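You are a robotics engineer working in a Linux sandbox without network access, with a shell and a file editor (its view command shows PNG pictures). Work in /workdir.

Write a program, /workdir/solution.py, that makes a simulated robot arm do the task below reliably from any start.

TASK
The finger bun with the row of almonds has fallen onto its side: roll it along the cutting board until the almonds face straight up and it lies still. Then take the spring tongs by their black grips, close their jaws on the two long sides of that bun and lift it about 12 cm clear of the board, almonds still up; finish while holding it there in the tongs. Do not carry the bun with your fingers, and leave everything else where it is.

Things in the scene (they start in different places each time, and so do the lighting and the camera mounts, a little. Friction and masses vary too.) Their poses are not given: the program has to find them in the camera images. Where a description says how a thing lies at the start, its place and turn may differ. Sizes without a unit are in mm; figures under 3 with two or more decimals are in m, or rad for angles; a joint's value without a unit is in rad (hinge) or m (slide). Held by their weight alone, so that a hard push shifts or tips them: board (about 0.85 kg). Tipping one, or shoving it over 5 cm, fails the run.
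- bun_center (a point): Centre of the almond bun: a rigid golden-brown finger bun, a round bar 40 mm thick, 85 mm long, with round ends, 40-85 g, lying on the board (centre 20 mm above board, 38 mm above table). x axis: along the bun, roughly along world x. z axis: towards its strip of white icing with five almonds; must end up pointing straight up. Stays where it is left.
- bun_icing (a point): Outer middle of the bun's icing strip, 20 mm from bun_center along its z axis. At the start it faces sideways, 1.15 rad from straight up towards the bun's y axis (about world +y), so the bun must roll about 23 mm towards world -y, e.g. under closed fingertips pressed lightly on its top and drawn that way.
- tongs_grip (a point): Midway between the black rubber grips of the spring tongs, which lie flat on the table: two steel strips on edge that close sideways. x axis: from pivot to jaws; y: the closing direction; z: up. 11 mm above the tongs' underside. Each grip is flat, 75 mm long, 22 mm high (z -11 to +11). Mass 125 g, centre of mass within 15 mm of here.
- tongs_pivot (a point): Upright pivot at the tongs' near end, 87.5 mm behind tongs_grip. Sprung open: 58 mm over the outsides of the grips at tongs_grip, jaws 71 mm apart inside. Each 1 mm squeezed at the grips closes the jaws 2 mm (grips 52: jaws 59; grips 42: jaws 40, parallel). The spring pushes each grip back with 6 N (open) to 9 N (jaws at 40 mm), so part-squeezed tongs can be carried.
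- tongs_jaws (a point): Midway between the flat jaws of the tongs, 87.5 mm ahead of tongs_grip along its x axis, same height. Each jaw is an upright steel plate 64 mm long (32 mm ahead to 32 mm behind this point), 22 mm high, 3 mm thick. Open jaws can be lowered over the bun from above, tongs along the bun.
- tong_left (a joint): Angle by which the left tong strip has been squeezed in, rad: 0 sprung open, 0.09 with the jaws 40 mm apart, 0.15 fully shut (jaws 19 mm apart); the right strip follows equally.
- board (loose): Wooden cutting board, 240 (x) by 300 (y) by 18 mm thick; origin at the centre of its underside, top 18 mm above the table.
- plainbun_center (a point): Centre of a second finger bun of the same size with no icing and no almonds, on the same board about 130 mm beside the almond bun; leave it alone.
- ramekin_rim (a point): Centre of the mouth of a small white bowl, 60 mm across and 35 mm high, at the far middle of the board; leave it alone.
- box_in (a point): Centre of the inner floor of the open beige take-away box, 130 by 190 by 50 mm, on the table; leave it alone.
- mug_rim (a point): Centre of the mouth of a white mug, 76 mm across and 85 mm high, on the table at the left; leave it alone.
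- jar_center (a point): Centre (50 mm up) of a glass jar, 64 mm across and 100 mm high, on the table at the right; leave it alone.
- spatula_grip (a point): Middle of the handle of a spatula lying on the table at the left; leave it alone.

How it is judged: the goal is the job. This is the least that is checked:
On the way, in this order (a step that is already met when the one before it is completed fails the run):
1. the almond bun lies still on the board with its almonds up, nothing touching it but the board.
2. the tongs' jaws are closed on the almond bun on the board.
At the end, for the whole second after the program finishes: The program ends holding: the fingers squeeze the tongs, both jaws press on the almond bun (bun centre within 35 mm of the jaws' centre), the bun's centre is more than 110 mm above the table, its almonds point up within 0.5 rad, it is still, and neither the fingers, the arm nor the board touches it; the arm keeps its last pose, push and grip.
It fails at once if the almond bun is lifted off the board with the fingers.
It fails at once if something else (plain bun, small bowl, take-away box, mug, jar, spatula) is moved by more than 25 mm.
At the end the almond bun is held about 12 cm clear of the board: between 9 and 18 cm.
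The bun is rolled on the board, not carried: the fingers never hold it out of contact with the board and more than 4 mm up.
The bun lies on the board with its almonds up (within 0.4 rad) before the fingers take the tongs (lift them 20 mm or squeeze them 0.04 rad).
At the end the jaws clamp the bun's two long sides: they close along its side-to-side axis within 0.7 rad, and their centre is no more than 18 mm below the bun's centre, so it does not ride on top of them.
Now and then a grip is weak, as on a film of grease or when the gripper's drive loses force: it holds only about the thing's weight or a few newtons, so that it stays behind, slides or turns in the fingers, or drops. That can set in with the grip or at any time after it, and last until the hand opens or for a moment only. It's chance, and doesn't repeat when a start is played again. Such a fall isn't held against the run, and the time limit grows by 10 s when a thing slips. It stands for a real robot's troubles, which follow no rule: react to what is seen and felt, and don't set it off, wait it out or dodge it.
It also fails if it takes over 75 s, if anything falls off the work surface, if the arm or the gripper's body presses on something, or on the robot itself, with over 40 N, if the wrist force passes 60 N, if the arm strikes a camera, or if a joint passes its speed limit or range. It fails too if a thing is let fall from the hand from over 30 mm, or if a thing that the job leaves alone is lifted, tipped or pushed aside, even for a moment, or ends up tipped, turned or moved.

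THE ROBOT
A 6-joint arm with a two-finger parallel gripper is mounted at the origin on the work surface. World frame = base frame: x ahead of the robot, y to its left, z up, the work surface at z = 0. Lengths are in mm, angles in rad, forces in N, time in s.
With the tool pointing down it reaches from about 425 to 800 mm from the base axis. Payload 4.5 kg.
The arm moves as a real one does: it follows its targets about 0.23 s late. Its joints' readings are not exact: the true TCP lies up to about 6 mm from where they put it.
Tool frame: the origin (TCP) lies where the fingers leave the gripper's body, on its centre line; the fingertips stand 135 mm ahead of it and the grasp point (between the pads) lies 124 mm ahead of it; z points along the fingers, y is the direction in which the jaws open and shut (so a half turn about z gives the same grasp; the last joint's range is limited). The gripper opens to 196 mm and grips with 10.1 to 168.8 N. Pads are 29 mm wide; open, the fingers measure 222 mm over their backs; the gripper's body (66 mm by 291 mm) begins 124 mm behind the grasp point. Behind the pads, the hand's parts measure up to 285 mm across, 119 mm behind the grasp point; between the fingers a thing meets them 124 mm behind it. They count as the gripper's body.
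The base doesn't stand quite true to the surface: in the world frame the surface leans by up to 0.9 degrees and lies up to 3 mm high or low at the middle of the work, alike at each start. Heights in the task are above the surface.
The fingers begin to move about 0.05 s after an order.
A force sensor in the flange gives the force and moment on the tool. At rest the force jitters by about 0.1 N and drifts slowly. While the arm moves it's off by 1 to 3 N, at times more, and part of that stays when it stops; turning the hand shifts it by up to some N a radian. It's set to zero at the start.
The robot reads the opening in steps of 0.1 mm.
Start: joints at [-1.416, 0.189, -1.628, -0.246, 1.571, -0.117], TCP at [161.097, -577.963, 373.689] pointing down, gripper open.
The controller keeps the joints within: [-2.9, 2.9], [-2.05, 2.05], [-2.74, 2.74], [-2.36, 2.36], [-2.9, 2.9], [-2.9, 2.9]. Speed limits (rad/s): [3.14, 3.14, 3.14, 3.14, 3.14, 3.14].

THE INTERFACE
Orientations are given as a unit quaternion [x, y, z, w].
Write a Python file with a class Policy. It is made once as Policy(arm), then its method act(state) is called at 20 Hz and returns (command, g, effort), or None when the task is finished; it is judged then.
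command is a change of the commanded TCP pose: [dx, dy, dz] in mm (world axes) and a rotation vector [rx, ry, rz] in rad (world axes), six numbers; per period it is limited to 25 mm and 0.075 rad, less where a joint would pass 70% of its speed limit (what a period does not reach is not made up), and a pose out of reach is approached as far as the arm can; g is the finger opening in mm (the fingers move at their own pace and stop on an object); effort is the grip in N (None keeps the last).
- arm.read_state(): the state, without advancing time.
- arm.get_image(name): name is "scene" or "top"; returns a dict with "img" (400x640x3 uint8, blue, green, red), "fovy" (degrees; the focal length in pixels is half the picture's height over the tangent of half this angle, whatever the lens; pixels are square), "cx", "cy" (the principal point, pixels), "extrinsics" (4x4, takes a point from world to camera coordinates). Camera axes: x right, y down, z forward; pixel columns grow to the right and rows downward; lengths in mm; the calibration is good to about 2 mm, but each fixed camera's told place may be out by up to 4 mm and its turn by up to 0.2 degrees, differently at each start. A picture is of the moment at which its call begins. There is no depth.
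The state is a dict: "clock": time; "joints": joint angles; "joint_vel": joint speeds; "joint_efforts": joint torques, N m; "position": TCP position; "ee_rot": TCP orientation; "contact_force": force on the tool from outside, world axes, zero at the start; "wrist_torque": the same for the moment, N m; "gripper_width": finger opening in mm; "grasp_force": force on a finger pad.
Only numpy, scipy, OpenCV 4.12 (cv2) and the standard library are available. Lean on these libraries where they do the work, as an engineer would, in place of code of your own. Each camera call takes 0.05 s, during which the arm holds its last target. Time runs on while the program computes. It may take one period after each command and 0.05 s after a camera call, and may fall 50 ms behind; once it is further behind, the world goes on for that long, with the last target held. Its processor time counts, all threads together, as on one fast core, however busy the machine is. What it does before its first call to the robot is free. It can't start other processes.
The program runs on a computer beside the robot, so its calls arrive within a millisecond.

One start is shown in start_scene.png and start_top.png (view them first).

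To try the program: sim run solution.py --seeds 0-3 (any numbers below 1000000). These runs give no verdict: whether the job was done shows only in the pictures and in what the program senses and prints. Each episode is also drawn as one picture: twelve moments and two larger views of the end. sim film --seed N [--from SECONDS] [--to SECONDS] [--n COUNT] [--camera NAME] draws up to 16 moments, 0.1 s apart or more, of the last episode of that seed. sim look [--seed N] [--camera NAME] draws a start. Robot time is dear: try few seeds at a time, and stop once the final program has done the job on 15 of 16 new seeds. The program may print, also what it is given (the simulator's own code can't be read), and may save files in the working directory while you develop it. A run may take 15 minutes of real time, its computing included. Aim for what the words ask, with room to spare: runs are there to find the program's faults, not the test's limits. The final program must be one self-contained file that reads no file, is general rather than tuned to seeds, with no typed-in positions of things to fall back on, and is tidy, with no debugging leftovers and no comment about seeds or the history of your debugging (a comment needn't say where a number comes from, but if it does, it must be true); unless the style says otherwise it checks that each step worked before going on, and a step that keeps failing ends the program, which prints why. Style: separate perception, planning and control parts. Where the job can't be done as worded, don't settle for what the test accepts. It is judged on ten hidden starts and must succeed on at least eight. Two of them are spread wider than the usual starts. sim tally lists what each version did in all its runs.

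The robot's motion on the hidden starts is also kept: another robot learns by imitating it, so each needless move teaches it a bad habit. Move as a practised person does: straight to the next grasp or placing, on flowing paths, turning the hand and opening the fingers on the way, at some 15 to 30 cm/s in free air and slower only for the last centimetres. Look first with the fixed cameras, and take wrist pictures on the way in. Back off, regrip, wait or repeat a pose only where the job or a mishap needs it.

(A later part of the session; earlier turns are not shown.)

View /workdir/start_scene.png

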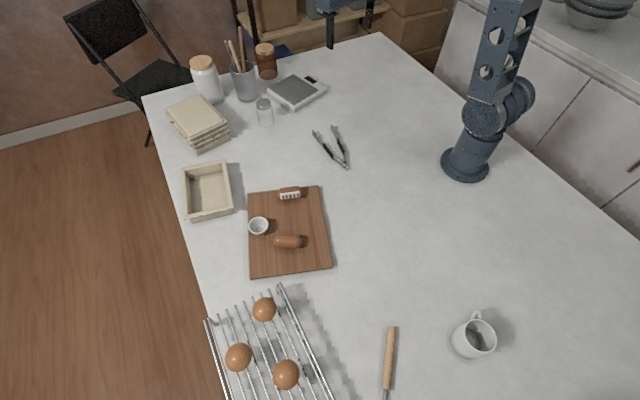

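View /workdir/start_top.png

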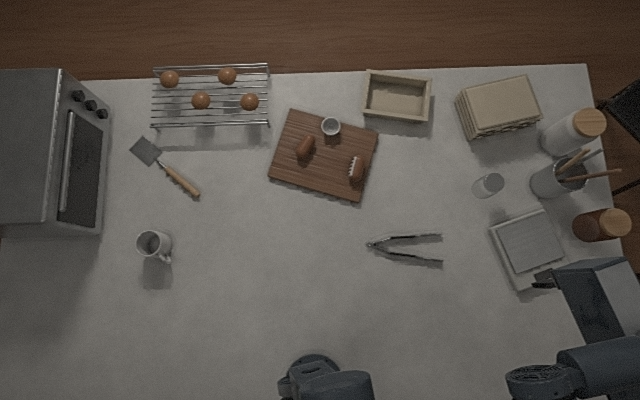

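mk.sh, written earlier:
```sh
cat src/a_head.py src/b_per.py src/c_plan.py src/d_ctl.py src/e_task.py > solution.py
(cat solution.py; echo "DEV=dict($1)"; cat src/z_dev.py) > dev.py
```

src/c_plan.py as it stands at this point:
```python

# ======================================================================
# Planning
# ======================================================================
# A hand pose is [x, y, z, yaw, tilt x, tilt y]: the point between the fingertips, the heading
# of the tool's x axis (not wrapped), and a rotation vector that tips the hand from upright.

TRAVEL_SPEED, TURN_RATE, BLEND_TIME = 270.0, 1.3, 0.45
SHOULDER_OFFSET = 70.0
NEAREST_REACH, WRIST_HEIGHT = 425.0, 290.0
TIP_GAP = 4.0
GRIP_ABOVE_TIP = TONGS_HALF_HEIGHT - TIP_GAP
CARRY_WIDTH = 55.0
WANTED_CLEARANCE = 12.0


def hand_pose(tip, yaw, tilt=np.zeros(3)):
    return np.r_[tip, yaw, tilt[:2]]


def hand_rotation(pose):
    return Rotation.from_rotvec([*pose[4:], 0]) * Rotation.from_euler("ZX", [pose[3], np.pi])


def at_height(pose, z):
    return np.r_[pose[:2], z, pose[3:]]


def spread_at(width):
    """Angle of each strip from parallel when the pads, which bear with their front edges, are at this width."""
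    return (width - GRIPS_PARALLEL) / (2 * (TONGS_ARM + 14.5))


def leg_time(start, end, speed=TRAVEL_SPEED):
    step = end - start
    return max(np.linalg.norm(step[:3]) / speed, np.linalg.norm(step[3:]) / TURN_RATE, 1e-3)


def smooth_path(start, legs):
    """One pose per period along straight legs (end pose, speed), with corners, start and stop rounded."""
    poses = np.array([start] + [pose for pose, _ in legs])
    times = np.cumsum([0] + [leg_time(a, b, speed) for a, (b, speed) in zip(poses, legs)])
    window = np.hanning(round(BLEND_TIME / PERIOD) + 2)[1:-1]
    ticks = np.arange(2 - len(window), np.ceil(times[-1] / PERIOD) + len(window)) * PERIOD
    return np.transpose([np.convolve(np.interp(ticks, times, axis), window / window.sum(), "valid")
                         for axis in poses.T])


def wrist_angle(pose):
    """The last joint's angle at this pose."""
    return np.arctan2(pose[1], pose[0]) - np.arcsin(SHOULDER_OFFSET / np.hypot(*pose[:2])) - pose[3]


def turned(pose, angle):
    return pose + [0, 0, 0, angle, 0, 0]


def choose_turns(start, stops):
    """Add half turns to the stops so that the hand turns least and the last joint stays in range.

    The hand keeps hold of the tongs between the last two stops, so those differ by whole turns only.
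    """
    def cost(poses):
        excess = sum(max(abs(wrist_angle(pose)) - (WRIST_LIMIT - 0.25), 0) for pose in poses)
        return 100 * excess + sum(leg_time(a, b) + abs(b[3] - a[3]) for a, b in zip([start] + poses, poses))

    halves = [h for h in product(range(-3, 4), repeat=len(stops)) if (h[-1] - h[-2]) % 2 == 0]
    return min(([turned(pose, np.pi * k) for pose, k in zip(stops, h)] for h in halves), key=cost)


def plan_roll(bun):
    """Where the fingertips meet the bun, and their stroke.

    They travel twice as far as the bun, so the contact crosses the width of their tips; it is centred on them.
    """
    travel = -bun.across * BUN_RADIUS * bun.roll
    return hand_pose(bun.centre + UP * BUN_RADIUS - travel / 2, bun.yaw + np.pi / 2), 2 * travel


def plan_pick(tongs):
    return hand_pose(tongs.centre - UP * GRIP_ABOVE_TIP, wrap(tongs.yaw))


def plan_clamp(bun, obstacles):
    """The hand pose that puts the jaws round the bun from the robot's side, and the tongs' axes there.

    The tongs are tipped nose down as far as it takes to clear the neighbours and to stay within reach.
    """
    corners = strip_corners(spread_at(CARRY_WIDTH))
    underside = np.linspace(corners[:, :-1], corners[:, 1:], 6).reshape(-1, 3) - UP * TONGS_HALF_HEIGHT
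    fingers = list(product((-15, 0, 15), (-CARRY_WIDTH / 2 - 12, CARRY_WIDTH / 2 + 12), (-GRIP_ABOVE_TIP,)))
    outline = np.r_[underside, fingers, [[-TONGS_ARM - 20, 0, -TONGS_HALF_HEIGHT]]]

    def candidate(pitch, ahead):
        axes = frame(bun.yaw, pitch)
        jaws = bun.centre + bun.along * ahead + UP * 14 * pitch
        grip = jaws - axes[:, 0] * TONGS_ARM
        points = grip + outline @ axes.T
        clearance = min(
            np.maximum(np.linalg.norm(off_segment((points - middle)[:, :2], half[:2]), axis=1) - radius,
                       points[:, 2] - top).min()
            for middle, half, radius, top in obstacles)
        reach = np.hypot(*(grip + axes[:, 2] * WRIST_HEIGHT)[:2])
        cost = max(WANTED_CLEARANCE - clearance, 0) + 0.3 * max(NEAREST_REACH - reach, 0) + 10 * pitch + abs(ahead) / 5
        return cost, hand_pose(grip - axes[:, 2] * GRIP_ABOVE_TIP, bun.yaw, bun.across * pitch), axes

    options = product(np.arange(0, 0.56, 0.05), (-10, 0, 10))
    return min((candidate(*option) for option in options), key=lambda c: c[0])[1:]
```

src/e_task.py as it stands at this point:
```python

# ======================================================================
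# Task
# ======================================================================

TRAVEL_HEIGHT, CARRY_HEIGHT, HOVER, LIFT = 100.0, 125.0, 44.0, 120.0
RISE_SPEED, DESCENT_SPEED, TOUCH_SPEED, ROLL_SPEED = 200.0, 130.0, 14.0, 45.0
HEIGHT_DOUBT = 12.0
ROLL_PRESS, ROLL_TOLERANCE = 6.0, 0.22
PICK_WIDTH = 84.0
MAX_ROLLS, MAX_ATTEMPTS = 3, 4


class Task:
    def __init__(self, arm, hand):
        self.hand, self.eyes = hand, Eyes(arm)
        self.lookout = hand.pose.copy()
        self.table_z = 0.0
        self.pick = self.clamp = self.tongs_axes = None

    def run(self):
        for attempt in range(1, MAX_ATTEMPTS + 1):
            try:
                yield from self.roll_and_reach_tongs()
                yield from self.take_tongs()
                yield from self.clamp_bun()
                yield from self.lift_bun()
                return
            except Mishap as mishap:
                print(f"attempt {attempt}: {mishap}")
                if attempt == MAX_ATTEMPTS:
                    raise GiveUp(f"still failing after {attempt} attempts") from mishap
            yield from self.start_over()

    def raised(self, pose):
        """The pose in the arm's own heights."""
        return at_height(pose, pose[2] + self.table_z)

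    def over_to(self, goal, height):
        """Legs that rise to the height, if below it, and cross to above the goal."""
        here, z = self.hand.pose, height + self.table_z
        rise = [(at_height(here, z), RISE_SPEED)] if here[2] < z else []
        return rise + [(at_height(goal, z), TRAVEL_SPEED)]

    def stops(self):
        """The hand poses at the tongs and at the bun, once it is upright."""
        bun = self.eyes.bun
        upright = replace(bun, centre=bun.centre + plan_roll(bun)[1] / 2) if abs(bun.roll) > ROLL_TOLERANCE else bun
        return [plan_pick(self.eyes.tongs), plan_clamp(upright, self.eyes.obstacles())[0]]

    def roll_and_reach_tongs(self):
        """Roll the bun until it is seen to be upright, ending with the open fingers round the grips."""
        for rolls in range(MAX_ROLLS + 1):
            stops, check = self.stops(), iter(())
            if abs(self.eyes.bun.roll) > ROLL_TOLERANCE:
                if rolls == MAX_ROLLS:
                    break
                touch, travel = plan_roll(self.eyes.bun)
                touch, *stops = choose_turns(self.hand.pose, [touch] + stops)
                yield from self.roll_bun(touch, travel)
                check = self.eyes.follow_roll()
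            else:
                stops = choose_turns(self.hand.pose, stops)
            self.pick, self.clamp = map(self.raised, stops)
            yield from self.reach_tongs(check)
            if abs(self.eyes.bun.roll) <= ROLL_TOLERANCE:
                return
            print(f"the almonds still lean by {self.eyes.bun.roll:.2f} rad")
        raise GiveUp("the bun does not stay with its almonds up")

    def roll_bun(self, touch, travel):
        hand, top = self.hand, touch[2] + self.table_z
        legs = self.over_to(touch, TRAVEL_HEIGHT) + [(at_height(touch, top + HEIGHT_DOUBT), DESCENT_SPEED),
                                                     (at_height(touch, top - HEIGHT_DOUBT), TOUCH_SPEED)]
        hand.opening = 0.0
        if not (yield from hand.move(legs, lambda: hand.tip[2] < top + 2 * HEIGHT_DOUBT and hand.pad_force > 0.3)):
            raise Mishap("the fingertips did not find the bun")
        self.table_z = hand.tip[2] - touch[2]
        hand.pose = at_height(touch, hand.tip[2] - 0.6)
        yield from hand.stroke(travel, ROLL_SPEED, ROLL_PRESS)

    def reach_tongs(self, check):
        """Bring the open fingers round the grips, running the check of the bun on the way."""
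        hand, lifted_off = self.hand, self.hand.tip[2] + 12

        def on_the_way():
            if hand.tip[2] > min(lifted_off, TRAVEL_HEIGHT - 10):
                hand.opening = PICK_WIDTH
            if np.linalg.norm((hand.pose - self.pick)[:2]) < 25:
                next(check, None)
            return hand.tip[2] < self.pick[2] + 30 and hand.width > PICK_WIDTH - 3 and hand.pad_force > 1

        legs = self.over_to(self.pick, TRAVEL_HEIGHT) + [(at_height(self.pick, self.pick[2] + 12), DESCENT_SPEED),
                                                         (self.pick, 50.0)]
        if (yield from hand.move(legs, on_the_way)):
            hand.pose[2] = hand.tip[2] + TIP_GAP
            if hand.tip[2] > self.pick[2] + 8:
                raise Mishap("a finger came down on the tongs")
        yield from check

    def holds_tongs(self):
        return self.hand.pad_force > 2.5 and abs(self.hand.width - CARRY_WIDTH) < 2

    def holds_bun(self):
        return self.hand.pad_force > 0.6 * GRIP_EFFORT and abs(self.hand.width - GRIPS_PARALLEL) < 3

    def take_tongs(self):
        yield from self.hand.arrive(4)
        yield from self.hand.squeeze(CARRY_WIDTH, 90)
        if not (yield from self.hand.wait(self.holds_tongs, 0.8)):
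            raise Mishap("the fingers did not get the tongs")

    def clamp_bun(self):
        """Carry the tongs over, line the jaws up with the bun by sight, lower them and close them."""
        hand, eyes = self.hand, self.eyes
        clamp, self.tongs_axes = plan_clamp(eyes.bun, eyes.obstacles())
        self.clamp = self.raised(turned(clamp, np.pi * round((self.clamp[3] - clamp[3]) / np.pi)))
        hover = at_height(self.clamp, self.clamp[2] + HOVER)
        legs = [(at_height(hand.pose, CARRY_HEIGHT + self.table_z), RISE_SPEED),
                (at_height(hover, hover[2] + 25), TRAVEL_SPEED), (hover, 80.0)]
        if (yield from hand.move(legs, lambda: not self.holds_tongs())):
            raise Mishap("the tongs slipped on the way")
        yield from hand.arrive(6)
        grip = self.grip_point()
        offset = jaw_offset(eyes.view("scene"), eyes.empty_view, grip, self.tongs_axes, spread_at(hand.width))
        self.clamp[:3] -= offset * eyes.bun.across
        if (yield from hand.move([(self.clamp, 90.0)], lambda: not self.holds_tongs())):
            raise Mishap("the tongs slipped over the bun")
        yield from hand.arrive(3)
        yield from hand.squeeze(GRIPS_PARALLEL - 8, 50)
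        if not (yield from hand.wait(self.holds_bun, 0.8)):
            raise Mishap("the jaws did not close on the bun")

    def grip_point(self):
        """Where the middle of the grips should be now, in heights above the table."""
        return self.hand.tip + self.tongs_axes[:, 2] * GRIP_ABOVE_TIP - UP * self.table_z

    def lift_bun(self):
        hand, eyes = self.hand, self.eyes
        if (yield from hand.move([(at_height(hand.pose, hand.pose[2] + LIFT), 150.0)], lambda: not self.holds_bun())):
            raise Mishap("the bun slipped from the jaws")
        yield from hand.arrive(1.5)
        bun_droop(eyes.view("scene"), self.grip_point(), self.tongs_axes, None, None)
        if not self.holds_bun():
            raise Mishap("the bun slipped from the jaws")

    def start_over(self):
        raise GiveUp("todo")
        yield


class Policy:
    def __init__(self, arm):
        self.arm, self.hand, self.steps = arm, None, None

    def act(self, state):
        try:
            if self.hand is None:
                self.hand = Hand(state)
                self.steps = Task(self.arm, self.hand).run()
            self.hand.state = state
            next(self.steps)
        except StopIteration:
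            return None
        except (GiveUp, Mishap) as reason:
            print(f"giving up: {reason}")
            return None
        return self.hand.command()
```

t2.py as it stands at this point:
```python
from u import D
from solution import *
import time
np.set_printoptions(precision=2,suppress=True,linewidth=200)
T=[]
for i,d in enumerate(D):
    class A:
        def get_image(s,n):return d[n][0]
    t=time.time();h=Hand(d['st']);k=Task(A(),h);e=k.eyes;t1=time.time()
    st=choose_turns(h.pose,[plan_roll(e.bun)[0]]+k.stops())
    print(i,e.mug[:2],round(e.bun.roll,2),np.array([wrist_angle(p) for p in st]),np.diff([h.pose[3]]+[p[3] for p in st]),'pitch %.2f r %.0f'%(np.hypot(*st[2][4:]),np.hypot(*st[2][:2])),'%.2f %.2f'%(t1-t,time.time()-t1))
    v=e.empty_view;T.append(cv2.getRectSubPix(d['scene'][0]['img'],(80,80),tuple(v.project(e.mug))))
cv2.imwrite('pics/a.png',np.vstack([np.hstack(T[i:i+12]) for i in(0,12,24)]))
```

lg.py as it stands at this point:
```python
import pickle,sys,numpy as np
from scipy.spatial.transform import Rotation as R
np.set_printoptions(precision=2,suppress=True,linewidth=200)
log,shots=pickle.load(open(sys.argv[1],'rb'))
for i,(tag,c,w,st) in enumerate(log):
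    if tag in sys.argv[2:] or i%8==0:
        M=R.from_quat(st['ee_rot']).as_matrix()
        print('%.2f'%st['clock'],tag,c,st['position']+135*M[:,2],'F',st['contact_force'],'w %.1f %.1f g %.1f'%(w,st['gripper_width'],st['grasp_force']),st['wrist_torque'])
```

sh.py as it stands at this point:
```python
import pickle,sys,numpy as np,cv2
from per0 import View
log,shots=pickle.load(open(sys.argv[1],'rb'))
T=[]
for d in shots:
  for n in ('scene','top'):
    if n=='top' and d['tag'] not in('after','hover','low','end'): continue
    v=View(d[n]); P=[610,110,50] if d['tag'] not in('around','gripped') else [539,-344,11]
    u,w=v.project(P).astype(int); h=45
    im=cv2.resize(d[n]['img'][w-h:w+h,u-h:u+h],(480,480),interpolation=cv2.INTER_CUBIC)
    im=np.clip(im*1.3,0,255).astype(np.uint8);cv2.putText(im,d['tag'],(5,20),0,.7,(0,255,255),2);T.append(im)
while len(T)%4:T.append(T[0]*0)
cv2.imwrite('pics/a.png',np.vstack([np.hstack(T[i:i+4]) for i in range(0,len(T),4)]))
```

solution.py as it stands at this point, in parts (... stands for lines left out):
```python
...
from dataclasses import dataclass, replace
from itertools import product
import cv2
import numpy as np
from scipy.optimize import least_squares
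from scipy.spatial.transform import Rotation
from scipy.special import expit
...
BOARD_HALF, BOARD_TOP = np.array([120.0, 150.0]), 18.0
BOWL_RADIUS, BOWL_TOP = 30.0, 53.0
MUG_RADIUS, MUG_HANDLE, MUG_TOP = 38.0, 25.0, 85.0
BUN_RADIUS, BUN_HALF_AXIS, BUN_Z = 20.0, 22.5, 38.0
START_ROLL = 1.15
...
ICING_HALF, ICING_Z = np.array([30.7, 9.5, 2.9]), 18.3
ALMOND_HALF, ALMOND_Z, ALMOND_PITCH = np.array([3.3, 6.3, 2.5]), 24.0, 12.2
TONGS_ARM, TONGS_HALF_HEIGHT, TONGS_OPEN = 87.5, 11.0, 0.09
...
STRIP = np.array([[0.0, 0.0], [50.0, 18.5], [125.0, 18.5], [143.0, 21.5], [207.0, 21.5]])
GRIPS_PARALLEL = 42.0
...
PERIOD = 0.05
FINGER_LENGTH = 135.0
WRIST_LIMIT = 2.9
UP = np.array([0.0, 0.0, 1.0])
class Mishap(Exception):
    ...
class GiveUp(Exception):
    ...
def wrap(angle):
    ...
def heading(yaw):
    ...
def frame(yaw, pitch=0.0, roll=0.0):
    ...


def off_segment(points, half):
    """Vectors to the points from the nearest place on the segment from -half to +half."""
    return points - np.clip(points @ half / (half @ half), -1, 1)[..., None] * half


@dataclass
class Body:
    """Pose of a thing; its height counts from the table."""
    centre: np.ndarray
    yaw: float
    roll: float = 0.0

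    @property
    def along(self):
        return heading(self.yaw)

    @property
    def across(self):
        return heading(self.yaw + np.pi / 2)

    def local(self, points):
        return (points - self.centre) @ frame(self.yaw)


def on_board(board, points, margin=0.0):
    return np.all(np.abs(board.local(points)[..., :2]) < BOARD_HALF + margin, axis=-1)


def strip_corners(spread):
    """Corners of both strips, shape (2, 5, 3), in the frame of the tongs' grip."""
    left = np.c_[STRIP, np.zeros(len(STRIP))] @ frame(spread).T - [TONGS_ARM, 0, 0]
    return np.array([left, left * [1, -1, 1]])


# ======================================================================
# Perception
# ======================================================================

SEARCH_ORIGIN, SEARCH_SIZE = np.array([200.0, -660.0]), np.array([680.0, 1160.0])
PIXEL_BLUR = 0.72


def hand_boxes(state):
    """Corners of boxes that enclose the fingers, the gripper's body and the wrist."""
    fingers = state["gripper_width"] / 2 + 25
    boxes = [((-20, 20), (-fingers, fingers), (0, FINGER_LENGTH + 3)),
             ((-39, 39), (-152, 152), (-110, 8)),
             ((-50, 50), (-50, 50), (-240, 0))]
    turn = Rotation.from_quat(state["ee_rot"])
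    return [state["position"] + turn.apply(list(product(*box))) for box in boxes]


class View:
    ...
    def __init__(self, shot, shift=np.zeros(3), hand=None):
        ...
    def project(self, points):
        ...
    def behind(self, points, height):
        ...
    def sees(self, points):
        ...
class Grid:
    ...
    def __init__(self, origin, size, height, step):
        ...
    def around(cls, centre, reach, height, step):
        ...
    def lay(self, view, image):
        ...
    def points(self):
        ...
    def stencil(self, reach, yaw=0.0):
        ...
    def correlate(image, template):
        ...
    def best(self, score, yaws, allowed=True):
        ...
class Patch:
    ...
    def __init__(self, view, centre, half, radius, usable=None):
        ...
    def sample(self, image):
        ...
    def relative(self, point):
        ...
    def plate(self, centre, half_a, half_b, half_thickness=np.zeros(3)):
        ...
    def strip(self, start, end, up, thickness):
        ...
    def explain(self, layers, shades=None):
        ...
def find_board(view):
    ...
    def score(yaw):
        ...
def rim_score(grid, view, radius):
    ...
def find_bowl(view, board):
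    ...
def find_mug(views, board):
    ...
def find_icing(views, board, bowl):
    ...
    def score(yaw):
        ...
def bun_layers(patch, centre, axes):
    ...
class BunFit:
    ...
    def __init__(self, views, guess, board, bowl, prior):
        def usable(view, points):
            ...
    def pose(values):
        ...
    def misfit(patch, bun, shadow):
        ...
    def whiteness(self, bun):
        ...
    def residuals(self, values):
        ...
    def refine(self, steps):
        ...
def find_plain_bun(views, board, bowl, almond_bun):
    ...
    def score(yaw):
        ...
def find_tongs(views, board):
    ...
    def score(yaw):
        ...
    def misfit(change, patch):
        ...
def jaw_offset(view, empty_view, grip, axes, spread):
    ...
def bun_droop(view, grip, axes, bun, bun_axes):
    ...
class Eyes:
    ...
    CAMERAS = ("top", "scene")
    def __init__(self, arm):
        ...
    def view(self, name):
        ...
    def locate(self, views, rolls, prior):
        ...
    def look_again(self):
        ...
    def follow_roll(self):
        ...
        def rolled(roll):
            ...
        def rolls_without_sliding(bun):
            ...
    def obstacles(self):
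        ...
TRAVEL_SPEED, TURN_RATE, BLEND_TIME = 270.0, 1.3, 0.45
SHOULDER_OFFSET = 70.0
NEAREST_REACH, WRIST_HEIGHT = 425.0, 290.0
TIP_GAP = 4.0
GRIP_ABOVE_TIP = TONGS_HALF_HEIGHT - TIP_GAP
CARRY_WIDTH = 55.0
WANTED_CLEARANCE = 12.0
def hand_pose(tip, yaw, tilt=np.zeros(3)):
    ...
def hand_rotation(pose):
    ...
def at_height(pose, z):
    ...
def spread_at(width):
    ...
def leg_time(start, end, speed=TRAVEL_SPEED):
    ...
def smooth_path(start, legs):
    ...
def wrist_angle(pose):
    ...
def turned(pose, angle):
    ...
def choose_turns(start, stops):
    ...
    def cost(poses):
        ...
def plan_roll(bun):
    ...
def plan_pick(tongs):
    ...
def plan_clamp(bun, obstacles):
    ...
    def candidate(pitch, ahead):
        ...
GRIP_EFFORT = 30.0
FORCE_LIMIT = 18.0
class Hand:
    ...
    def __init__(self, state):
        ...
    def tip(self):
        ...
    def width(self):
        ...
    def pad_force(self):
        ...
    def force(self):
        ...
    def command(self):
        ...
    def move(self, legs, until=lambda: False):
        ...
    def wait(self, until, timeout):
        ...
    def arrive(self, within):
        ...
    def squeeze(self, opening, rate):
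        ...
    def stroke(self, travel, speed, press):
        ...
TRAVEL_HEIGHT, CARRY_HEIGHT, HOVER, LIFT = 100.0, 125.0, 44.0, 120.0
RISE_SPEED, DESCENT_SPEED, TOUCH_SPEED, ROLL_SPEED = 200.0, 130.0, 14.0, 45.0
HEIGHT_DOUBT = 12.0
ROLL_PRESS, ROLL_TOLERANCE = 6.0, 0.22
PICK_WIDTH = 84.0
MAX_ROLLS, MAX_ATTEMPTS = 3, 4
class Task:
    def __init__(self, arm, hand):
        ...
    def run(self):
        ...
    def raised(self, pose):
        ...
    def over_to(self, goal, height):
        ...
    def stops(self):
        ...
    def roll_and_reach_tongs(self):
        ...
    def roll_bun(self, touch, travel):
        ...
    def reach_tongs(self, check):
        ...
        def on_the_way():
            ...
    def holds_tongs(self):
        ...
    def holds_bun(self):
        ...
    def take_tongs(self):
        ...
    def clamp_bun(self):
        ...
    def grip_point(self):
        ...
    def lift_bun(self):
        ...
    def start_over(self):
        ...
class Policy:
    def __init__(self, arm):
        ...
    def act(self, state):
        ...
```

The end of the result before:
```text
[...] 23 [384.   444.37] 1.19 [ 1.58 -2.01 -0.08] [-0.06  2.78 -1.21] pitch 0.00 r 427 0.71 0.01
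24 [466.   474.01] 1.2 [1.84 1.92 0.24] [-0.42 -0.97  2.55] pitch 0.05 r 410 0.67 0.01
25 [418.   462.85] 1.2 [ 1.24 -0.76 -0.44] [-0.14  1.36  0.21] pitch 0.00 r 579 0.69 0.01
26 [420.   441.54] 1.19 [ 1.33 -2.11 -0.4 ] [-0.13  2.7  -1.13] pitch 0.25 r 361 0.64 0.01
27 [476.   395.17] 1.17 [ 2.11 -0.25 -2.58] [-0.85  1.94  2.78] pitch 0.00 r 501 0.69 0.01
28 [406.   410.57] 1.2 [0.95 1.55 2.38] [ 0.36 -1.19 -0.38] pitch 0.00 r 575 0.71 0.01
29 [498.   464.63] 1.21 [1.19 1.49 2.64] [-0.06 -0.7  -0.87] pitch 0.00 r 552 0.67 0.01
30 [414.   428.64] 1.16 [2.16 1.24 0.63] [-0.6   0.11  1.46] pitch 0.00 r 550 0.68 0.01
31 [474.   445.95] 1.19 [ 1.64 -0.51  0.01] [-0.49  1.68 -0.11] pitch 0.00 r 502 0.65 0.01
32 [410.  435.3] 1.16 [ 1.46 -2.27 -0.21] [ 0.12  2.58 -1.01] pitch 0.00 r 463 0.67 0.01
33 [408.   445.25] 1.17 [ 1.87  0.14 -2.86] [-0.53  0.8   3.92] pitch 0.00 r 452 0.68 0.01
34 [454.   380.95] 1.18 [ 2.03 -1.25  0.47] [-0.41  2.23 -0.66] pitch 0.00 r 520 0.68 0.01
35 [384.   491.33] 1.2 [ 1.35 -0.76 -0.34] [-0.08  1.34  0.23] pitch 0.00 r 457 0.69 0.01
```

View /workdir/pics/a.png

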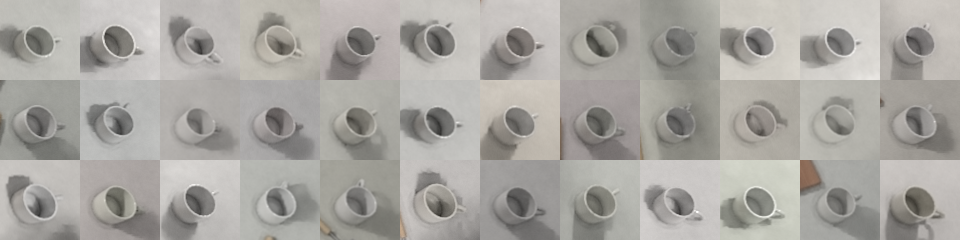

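```bash
cd /workdir; python3 - <<'E'
s=open('src/c_plan.py').read()
a=s.index('def wrist_angle');b=s.index('def turned')
s=s[:a]+'''def wrist_point(pose):
    return pose[:3] + Rotation.from_rotvec([*pose[4:], 0]).apply(UP * WRIST_HEIGHT)


def wrist_overrun(pose, margin):
    """How far, and which way, the last joint would pass its limit less the margin."""
    x, y, _ = wrist_point(pose)
    angle = np.arctan2(y, x) - np.arcsin(SHOULDER_OFFSET / np.hypot(x, y)) - pose[3]
    return angle - np.clip(angle, margin - WRIST_LIMIT, WRIST_LIMIT - margin)


'''+s[b:]
a=s.index('    The hand keeps hold');b=s.index('def plan_roll')
s=s[:a]+'''    The last two stops, at the tongs and at the bun, get the same grasp. Where no choice is in range,
    the one at the tongs is made askew: they swing into line between the closing pads.
    """
    def choices(pose, strictness):
        poses = {k: turned(pose, np.pi * k) for k in range(-3, 4)}
        overruns = {k: abs(wrist_overrun(p, 0.15)) for k, p in poses.items()}
        return [(k, poses[k], strictness * over) for k, over in overruns.items() if over < 0.5]

    def cost(choice):
        _, poses, penalties = zip(*choice)
        return sum(penalties) + sum(leg_time(a, b) + abs(b[3] - a[3]) for a, b in zip((start,) + poses, poses))

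    options = product(*(choices(pose, 50 if pose is stops[-2] else 1000) for pose in stops))
    *rest, pick, clamp = (pose for _, pose, _ in min((o for o in options if (o[-1][0] - o[-2][0]) % 2 == 0), key=cost))
    return [*rest, turned(pick, wrist_overrun(pick, 0.07)), clamp]


'''+s[b:]
s=s[:s.index('def plan_clamp')]+'''@dataclass
class Clamp:
    """How the tongs are put round the bun: the hand's pose, the tongs' axes and the fingers' opening."""
    pose: np.ndarray
    axes: np.ndarray
    width: float


def underside(width):
    """Points along the lower edges of the tongs and of the fingers that hold them, in the grip's frame."""
    corners = strip_corners(spread_at(width))
    strips = np.linspace(corners[:, :-1], corners[:, 1:], 6).reshape(-1, 3)
    tongs = np.r_[strips, [[-TONGS_ARM - 20, 0, 0]]] - UP * TONGS_HALF_HEIGHT
    return np.r_[tongs, list(product((-15, 0, 15), (-width / 2 - 12, width / 2 + 12), (-GRIP_ABOVE_TIP,)))]


def plan_clamp(bun, obstacles):
    """Put the jaws round the bun from the robot's side, level and centred if there is room.

    To clear the neighbours and to stay within reach the tongs may be tipped nose down,
    moved along the bun, or opened less.
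    """
    outlines = {width: underside(width) for width in (CARRY_WIDTH, CARRY_WIDTH - 4)}

    def candidate(pitch, ahead, width):
        axes = frame(bun.yaw, pitch)
        grip = bun.centre + bun.along * ahead + UP * 14 * pitch - axes[:, 0] * TONGS_ARM
        tip, points = grip - axes[:, 2] * GRIP_ABOVE_TIP, grip + outlines[width] @ axes.T
        clearance = min(
            np.maximum(np.linalg.norm(off_segment((points - middle)[:, :2], half[:2]), axis=1) - radius,
                       points[:, 2] - top).min()
            for middle, half, radius, top in obstacles)
        reach = np.hypot(*(tip + axes[:, 2] * WRIST_HEIGHT)[:2])
        cost = (max(WANTED_CLEARANCE - clearance, 0) + 0.3 * max(NEAREST_REACH - reach, 0)
                + 10 * pitch + (ahead / 8) ** 2 + 0.5 * (CARRY_WIDTH - width))
        return cost, Clamp(hand_pose(tip, bun.yaw, bun.across * pitch), axes, width)

    options = product(np.arange(0, 0.51, 0.05), (-16, -8, 0, 8), outlines)
    return min((candidate(*option) for option in options), key=lambda c: c[0])[1]

'''
open('src/c_plan.py','w').write(s)
s=open('src/e_task.py').read()
s=s.replace("self.eyes.obstacles())[0]]","self.eyes.obstacles()).pose]")
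s=s.replace('''        clamp, self.tongs_axes = plan_clamp(eyes.bun, eyes.obstacles())
''','''        plan = plan_clamp(eyes.bun, eyes.obstacles())
        clamp, self.tongs_axes = plan.pose, plan.axes
''')
s=s.replace('''        yield from hand.arrive(6)
''','''        hand.opening = plan.width
        yield from hand.arrive(6)
''').replace("abs(self.hand.width - CARRY_WIDTH) < 2","abs(self.hand.width - self.hand.opening) < 2")
s=s.replace('''        yield from self.hand.squeeze(CARRY_WIDTH, 90)
''','''        if abs(np.sin(self.pick[3] - self.eyes.tongs.yaw)) > 0.02:
            yield from self.hand.squeeze(GRIPS_PARALLEL, 90)
            yield from self.hand.wait(lambda: self.hand.width < GRIPS_PARALLEL + 1, 0.4)
            self.hand.opening = CARRY_WIDTH
        yield from self.hand.squeeze(CARRY_WIDTH, 90)
''')
open('src/e_task.py','w').write(s)
s=open('t2.py').read()
s=s.replace("wrist_angle(p)","wrist_overrun(p,2.9)").replace("'%.2f %.2f'","plan_clamp(replace(e.bun,centre=e.bun.centre-23*e.bun.across),e.obstacles()).width,round((st[2][:3]-e.bun.centre)@e.bun.along),'%.2f %.2f'")
open('t2.py','w').write(s)
E
sh mk.sh touch=1; OMP_NUM_THREADS=1 python3 t2.py | egrep "^(19|20|22|26|33|27|3) "; sim run dev.py --seeds 22; sim run dev.py --seeds 4
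```

```text
3 [440.   418.11] 1.22 [1.25 0.53 2.7 ] [ 0.03  0.09 -1.66] pitch 0.00 r 496 55.0 -87 0.68 0.01
19 [464.  428.4] 1.19 [1.72 1.91 0.08] [-0.31 -0.96  2.53] pitch 0.50 r 468 51.0 -96 0.65 0.01
20 [468.   397.98] 1.25 [ 1.17 -0.95  2.72] [ 0.02  1.48 -3.05] pitch 0.50 r 486 51.0 -96 0.65 0.01
22 [404.   452.18] 1.19 [ 1.01  0.77 -0.57] [ 0.34 -0.67  2.24] pitch 0.45 r 537 55.0 -82 0.61 0.01
26 [420.   441.54] 1.19 [ 1.33 -2.11 -0.33] [-0.13  2.7  -1.13] pitch 0.25 r 361 55.0 -87 0.58 0.01
27 [476.   395.17] 1.17 [ 2.11 -0.25 -2.58] [-0.85  1.94  2.78] pitch 0.00 r 501 55.0 -88 0.64 0.01
33 [408.   445.25] 1.17 [-1.27 -2.83  0.28] [ 2.61  0.63 -2.2 ] pitch 0.00 r 452 55.0 -88 0.62 0.01
seed 22: ran (20.1 s, 0.65 s of it while the program computed)
  peaks (forces smoothed over 0.04 s; joint_speed as a share of its limit): {'wrist_N': 13.85, 'joint_speed': 0.27}
  printed:
    bun Body(centre=array([590.39,  87.63,  38.  ]), yaw=np.float64(0.6103243998500206), roll=np.float64(1.189425430172154)) tongs Body(centre=array([ 410.37, -374.75,   11.  ]), yaw=np.float64(4.648589268059474), roll=0.0) mug [404.   452.19  85.  ]
    bun Body(centre=array([601.29,  69.37,  38.  ]), yaw=np.float64(0.5969415323448227), roll=np.float64(0.0980538583367114)) table_z 6.3 pick [ 410.37 -374.75   10.33   -1.63    0.      0.  ] clamp [536.96  21.23  82.39   0.61  -0.26   0.37]
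    TABLE [ 410.41 -374.9     2.84] bun [590.39  87.63  38.  ] 6.331955648914914
    jaw_offset 0.0
    bun_droop 0.0
    data/r_9219290461.pkl width 41.535000000000004 slow [('roll_and_reach_tongs/roll_bun/move', 0.654)]
seed 22 drawn, picture: /workdir/pics/film_41_22.png
1 run
seed 4: ran (18.46 s, 0.61 s of it while the program computed)
  peaks (forces smoothed over 0.04 s; joint_speed as a share of its limit): {'wrist_N': 13.18, 'joint_speed': 0.36}
  printed:
    bun Body(centre=array([509.6 , -50.59,  38.  ]), yaw=np.float64(-1.0509370295190117), roll=np.float64(1.2247479085183994)) tongs Body(centre=array([ 503.3, -350.4,   11. ]), yaw=np.float64(2.8422819500183256), roll=0.0) mug [420.   428.45  85.  ]
    bun Body(centre=array([489.35, -61.09,  38.  ]), yaw=np.float64(-1.063586222372408), roll=np.float64(0.07953040476796296)) table_z 4.4 pick [ 503.3  -350.4     8.45   -3.44    0.      0.  ] clamp [444.87  13.18  35.45  -1.05   0.     0.  ]
    TABLE [ 503.27 -350.44    4.21] bun [509.6  -50.59  38.  ] 4.449406180941963
    jaw_offset 0.0
    bun_droop 0.0
    data/r_9219308407.pkl width 41.652 slow [('roll_and_reach_tongs/roll_bun/move', 0.725)]
seed 4 drawn, picture: /workdir/pics/film_42_4.png
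1 run
```

```bash
cd /workdir; cat > lg.py <<'E'
import pickle,sys,numpy as np
from scipy.spatial.transform import Rotation as R
np.set_printoptions(precision=1,suppress=True,linewidth=200)
r=pickle.load(open(sys.argv[1],'rb'));t0,t1,k=map(float,sys.argv[2:5])
for tag,c,w,st,_ in [l for l in r['log'] if t0<=l[3]['clock']<=t1][::int(k)]:
    M=R.from_quat(st['ee_rot']).as_matrix()
    print('%.2f'%st['clock'],tag[-22:],c[:3],st['position']+135*M[:,2],'F',st['contact_force'],'w %.1f %.1f g %.1f'%(w,st['gripper_width'],st['grasp_force']))
E
cat > sh.py <<'E'
import pickle,sys,numpy as np,cv2
from solution import *
rows=[]
for f in sys.argv[1:]:
  r=pickle.load(open(f,'rb'));T=[]
  for k,(n,st,im) in enumerate(r['shots']):
    if k<2: continue
    v=View(im,r['shifts'][n]);P=r['bun']['centre'].copy()
    if k==len(r['shots'])-1:P[2]+=120
    u,w=v.project(P);o=cv2.resize(cv2.getRectSubPix(im['img'],(64,64),(round(u)+.5,round(w)+.5)),(320,320),interpolation=cv2.INTER_CUBIC)
    o=np.clip(o*1.3,0,255).astype(np.uint8);cv2.putText(o,'%s %.1f'%(n,st['clock']),(5,20),0,.6,(0,255,255),1);T.append(o)
  rows.append(T[-6:])
n=max(map(len,rows))
cv2.imwrite('pics/a.png',np.vstack([np.hstack(T+[T[0]*0]*(n-len(T))) for T in rows]))
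E
python3 sh.py data/r_*; python3 lg.py data/r_9219290461.pkl 3.8 8 2;python3 lg.py data/r_9219308407.pkl 3.8 8 2
```

View /workdir/pics/a.png

View /workdir/pics/film_41_22.png

```text
3.80 ch_tongs/roll_bun/move [569.3  74.6 103.8] [532.8  14.1 118.3] F [-0.2 -1.5 -0.6] w 0.0 0.5 g 0.0
3.90 ch_tongs/roll_bun/move [578.8  89.7  96.4] [546.8  36.5 113.7] F [-0.3  1.3 -0. ] w 0.0 0.5 g 0.0
4.00 ch_tongs/roll_bun/move [582.9  96.3  86.2] [559.9  57.6 108.6] F [ 1.6 -0.1  1.6] w 0.0 0.5 g 0.0
4.10 ch_tongs/roll_bun/move [583.6  97.4  76.3] [570.4  74.9 102. ] F [ 1.8 -0.3  1.3] w 0.0 0.5 g 0.0
4.20 ch_tongs/roll_bun/move [583.6  97.4  70.2] [577.1  86.3  93.4] F [0.7 0.6 0.6] w 0.0 0.5 g 0.0
4.30 ch_tongs/roll_bun/move [583.6  97.4  67.6] [580.5  92.4  84.2] F [ 0.2  0.5 -0.3] w 0.0 0.5 g 0.0
4.40 ch_tongs/roll_bun/move [583.6  97.4  66.2] [582.7  95.2  77.2] F [ 0.4 -0.2 -0.4] w 0.0 0.5 g 0.0
4.50 ch_tongs/roll_bun/move [583.6  97.4  64.8] [583.4  96.4  72.2] F [ 0.2 -0.2 -0.6] w 0.0 0.5 g 0.0
4.60 ch_tongs/roll_bun/move [583.6  97.4  63.4] [583.6  96.8  69. ] F [ 0.3 -0.7 -0.1] w 0.0 0.5 g 0.0
4.70 ch_tongs/roll_bun/move [583.6  97.4  62. ] [583.8  97.   66.8] F [ 0.5 -0.8  0.3] w 0.0 0.5 g 0.0
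4.80 ch_tongs/roll_bun/move [583.6  97.4  60.6] [583.7  97.1  64.9] F [0.2 0.1 0.4] w 0.0 0.5 g 0.0
4.90 _tongs/roll_bun/stroke [583.7  97.2  63.9] [584.6  97.   64.3] F [-1.6 -1.   9.8] w 0.0 0.5 g 5.0
5.00 _tongs/roll_bun/stroke [584.5  96.   64.1] [585.1  96.9  64.3] F [-1.6 -1.5  9.8] w 0.0 0.5 g 4.7
5.10 _tongs/roll_bun/stroke [586.3  93.5  64.3] [585.   96.9  64.2] F [-1.3 -1.5 10.7] w 0.0 0.5 g 5.3
5.20 _tongs/roll_bun/stroke [588.7  90.   64.3] [585.1  96.5  64.4] F [-0.   0.3  5.2] w 0.0 0.5 g 2.7
5.30 _tongs/roll_bun/stroke [591.3  86.3  64.1] [585.8  94.8  64.5] F [0.5 0.4 2.3] w 0.0 0.5 g 1.3
5.40 _tongs/roll_bun/stroke [593.9  82.6  64. ] [587.6  92.   64.5] F [0.8 0.3 3. ] w 0.0 0.5 g 1.3
5.50 _tongs/roll_bun/stroke [596.5  78.9  63.8] [589.9  88.6  64.4] F [0.6 0.5 3.8] w 0.0 0.5 g 1.7
5.60 _tongs/roll_bun/stroke [599.   75.2  63.7] [592.5  84.9  64.5] F [ 0.2 -0.4  5.4] w 0.0 0.5 g 2.3
5.70 _tongs/roll_bun/stroke [601.6  71.6  63.7] [595.2  81.2  64.5] F [-0.4 -0.9  6.5] w 0.0 0.5 g 3.1
5.80 _tongs/roll_bun/stroke [604.2  67.9  63.8] [597.8  77.5  64.5] F [-1.1 -1.1  6.9] w 0.0 0.5 g 3.5
5.90 _tongs/roll_bun/stroke [606.8  64.2  63.9] [600.4  73.8  64.5] F [-0.8 -1.3  7.8] w 0.0 0.5 g 3.9
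6.00 _tongs/roll_bun/stroke [609.   61.   63.9] [603.   70.   64.5] F [-2.2 -0.9  7.7] w 0.0 0.5 g 3.8
6.10 _tongs/roll_bun/stroke [610.3  59.1  64. ] [605.5  66.4  64.5] F [-2.1 -1.4  7.4] w 0.0 0.5 g 3.7
6.20 _tongs/roll_bun/stroke [610.8  58.4  64.1] [607.7  63.1  64.6] F [-0.7 -1.4  7.2] w 0.0 0.5 g 3.6
6.30 _tongs/roll_bun/stroke [610.8  58.4  64.1] [609.4  60.7  64.6] F [-0.6 -1.4  7.4] w 0.0 0.5 g 3.4
6.40 _tongs/roll_bun/stroke [610.8  58.4  64.1] [610.3  59.3  64.6] F [-0.7 -1.   6.6] w 0.0 0.5 g 3.2
6.50 tongs/reach_tongs/move [610.8  58.4  64.3] [610.8  58.5  64.6] F [-0.6 -1.   6.4] w 0.0 0.5 g 3.1
6.60 tongs/reach_tongs/move [610.8  58.4  67.4] [611.   58.2  64.6] F [-0.4 -1.   5.9] w 0.0 0.5 g 2.9
6.70 tongs/reach_tongs/move [610.8  58.2  77.3] [611.   58.1  64.6] F [ 0.3 -0.6  5.6] w 0.0 0.5 g 2.7
6.80 tongs/reach_tongs/move [609.3  55.   91.6] [609.8  58.2  65.5] F [-0.1 -0.9 -1.5] w 0.0 0.5 g 0.0
6.90 tongs/reach_tongs/move [604.1  43.7 102.2] [609.4  57.7  72.2] F [ 0.3 -0.2 -2. ] w 0.0 0.5 g 0.0
7.00 tongs/reach_tongs/move [594.8  23.8 105.9] [609.   55.   83.5] F [1.3 0.5 0.2] w 84.0 0.5 g 0.0
7.10 tongs/reach_tongs/move [583.7  -0.2 106.3] [606.4  46.7  94.6] F [1.4 1.  1.3] w 84.0 14.2 g 0.0
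7.20 tongs/reach_tongs/move [572.4 -24.7 106.3] [600.   31.8 101.6] F [1.2 0.5 0.9] w 84.0 35.3 g 0.0
7.30 tongs/reach_tongs/move [561.  -49.2 106.3] [590.6  11.9 104.5] F [0.6 0.2 0.8] w 84.0 57.4 g 0.0
7.40 tongs/reach_tongs/move [549.7 -73.7 106.3] [580.  -10.5 105.7] F [1.3 0.  0.4] w 84.0 78.2 g 0.0
7.50 tongs/reach_tongs/move [538.4 -98.2 106.3] [569.3 -34.2 106.4] F [ 0.4 -0.3  0.8] w 84.0 83.3 g 0.0
7.60 tongs/reach_tongs/move [ 527.  -122.7  106.3] [558.1 -58.2 106.6] F [-0.1  0.1 -0. ] w 84.0 83.9 g 0.0
7.70 tongs/reach_tongs/move [ 515.7 -147.2  106.3] [546.8 -82.6 106.7] F [0.4 0.9 1. ] w 84.0 84.0 g 0.0
7.80 tongs/reach_tongs/move [ 504.3 -171.7  106.3] [ 535.6 -107.   106.7] F [-0.2  1.   0.6] w 84.0 84.0 g 0.0
7.90 tongs/reach_tongs/move [ 493.  -196.2  106.3] [ 524.2 -131.4  106.7] F [ 0.5 -0.8  0.3] w 84.0 84.0 g 0.0
8.00 tongs/reach_tongs/move [ 481.7 -220.7  106.3] [ 512.9 -155.8  106.7] F [0.  0.3 1.2] w 84.0 84.0 g 0.0
3.81 ch_tongs/roll_bun/move [520.2 -44.5  66. ] [519.4 -46.7  77. ] F [ 0.5  5.  -0.3] w 0.0 0.5 g 0.0
3.91 ch_tongs/roll_bun/move [520.2 -44.5  64.6] [519.9 -45.5  71.9] F [ 0.5  5.4 -1.3] w 0.0 0.5 g 0.0
4.01 ch_tongs/roll_bun/move [520.2 -44.5  63.2] [520.2 -45.   68.8] F [ 0.6  4.8 -0.5] w 0.0 0.5 g 0.0
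4.11 ch_tongs/roll_bun/move [520.2 -44.5  61.8] [520.3 -44.8  66.6] F [ 0.5  4.8 -0. ] w 0.0 0.5 g 0.0
4.21 ch_tongs/roll_bun/move [520.2 -44.5  60.4] [520.3 -44.7  64.8] F [1.  4.8 0.1] w 0.0 0.5 g 0.0
4.31 ch_tongs/roll_bun/move [520.2 -44.5  59. ] [520.3 -44.6  63.2] F [ 0.6  4.5 -0. ] w 0.0 0.5 g 0.0
4.41 _tongs/roll_bun/stroke [520.  -44.6  62. ] [521.1 -44.7  62.5] F [-0.8  6.9  9.8] w 0.0 0.5 g 4.8
4.51 _tongs/roll_bun/stroke [518.8 -45.3  62.2] [521.6 -44.7  62.5] F [-0.5  7.3  9.6] w 0.0 0.5 g 4.8
4.61 _tongs/roll_bun/stroke [516.1 -46.9  62.3] [521.4 -44.7  62.5] F [0.5 6.1 8.3] w 0.0 0.5 g 4.1
4.71 _tongs/roll_bun/stroke [512.4 -49.   62.3] [520.4 -45.2  62.5] F [1.9 4.3 5. ] w 0.0 0.5 g 2.5
4.81 _tongs/roll_bun/stroke [508.5 -51.2  62.3] [518.1 -46.3  62.4] F [2.1 3.3 6.4] w 0.0 0.5 g 3.0
4.91 _tongs/roll_bun/stroke [504.6 -53.4  62.2] [515.  -47.9  62.4] F [2.3 4.1 4.8] w 0.0 0.5 g 2.6
5.01 _tongs/roll_bun/stroke [500.7 -55.7  62.2] [511.6 -49.8  62.4] F [1.6 4.6 4.3] w 0.0 0.5 g 2.4
5.11 _tongs/roll_bun/stroke [496.8 -57.9  62.1] [507.6 -52.   62.3] F [1.3 4.5 4.3] w 0.0 0.5 g 2.5
5.21 _tongs/roll_bun/stroke [492.9 -60.2  62.1] [503.5 -54.4  62.3] F [2.2 4.1 4.5] w 0.0 0.5 g 2.4
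5.31 _tongs/roll_bun/stroke [489.  -62.4  62. ] [499.5 -56.6  62.3] F [1.6 4.3 4.7] w 0.0 0.5 g 2.3
5.41 _tongs/roll_bun/stroke [485.1 -64.6  62. ] [495.4 -58.9  62.2] F [1.4 4.8 4.4] w 0.0 0.5 g 2.4
5.51 _tongs/roll_bun/stroke [481.5 -66.7  61.9] [491.5 -61.1  62.2] F [1.6 4.4 4.5] w 0.0 0.5 g 2.2
5.61 _tongs/roll_bun/stroke [479.  -68.1  61.8] [487.6 -63.3  62.1] F [1.6 4.6 4.3] w 0.0 0.5 g 2.3
5.71 _tongs/roll_bun/stroke [477.9 -68.7  61.7] [484.  -65.3  62. ] F [1.5 4.1 4.7] w 0.0 0.5 g 2.0
5.81 _tongs/roll_bun/stroke [477.7 -68.8  61.6] [481.  -67.   61.8] F [1.1 4.3 3.4] w 0.0 0.5 g 1.6
5.91 _tongs/roll_bun/stroke [477.7 -68.8  61.4] [479.  -67.8  61.5] F [0.4 4.5 2. ] w 0.0 0.5 g 1.0
6.01 tongs/reach_tongs/move [477.7 -68.8  61.5] [478.1 -68.3  61.5] F [0.8 4.5 1.4] w 0.0 0.5 g 0.8
6.11 tongs/reach_tongs/move [477.7 -68.8  64.5] [477.8 -68.6  61.4] F [0.9 4.8 1.3] w 0.0 0.5 g 0.9
6.21 tongs/reach_tongs/move [477.7 -69.   74.4] [477.7 -68.7  61.8] F [ 1.7  5.2 -0.2] w 0.0 0.5 g 0.0
6.31 tongs/reach_tongs/move [478.  -72.3  88.9] [476.8 -68.5  63.7] F [ 0.2  4.6 -1.6] w 0.0 0.5 g 0.0
6.41 tongs/reach_tongs/move [479.1 -84.1  99.9] [477.  -69.   70.6] F [ 1.6  5.6 -1.3] w 0.0 0.5 g 0.0
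6.51 tongs/reach_tongs/move [ 481.  -105.5  104. ] [477.7 -72.1  81. ] F [ 0.7  6.9 -0.8] w 84.0 0.5 g 0.0
6.61 tongs/reach_tongs/move [ 483.4 -131.8  104.4] [478.9 -80.6  91.2] F [0.6 6.9 0.4] w 84.0 14.2 g 0.0
6.71 tongs/reach_tongs/move [ 485.9 -158.7  104.4] [480.7 -96.1  98. ] F [ 1.6  6.7 -0.2] w 84.0 35.3 g 0.0
6.81 tongs/reach_tongs/move [ 488.3 -185.6  104.4] [ 483.1 -117.3  102.5] F [-0.3  7.7 -0.8] w 84.0 57.4 g 0.0
6.91 tongs/reach_tongs/move [ 490.8 -212.5  104.4] [ 485.5 -141.4  104.3] F [2.4 7.5 0.4] w 84.0 78.2 g 0.0
7.01 tongs/reach_tongs/move [ 493.2 -239.3  104.4] [ 488.  -167.1  105.2] F [2.7 6.5 0.5] w 84.0 83.3 g 0.0
7.11 tongs/reach_tongs/move [ 495.7 -266.2  104.4] [ 490.4 -193.4  105.5] F [ 1.5  6.4 -1.3] w 84.0 83.9 g 0.0
7.21 tongs/reach_tongs/move [ 498.1 -293.1  104.4] [ 492.8 -220.1  105.7] F [1.9 5.6 0.2] w 84.0 84.0 g 0.0
7.31 tongs/reach_tongs/move [ 500.4 -318.9  103.9] [ 495.3 -246.9  105.8] F [4.4 6.5 0.9] w 84.0 84.0 g 0.0
7.41 tongs/reach_tongs/move [ 502.2 -338.5  100.4] [ 497.7 -273.7  105.9] F [ 3.1  6.1 -0.8] w 84.0 84.0 g 0.0
7.61 tongs/reach_tongs/move [ 503.1 -348.2   92.1] [ 501.1 -317.3  104.2] F [3.5 5.2 1. ] w 84.0 84.0 g 0.0
7.71 tongs/reach_tongs/move [ 503.3 -350.3   80.1] [ 502.  -330.3  101.6] F [4.9 5.7 2.2] w 84.0 84.0 g 0.0
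7.81 tongs/reach_tongs/move [ 503.3 -350.4   67.1] [ 502.6 -339.8   95.4] F [4.4 5.3 0.5] w 84.0 84.0 g 0.0
7.91 tongs/reach_tongs/move [ 503.3 -350.4   54.1] [ 503.3 -345.6   86.3] F [3.8 7.  1. ] w 84.0 84.0 g 0.0
```

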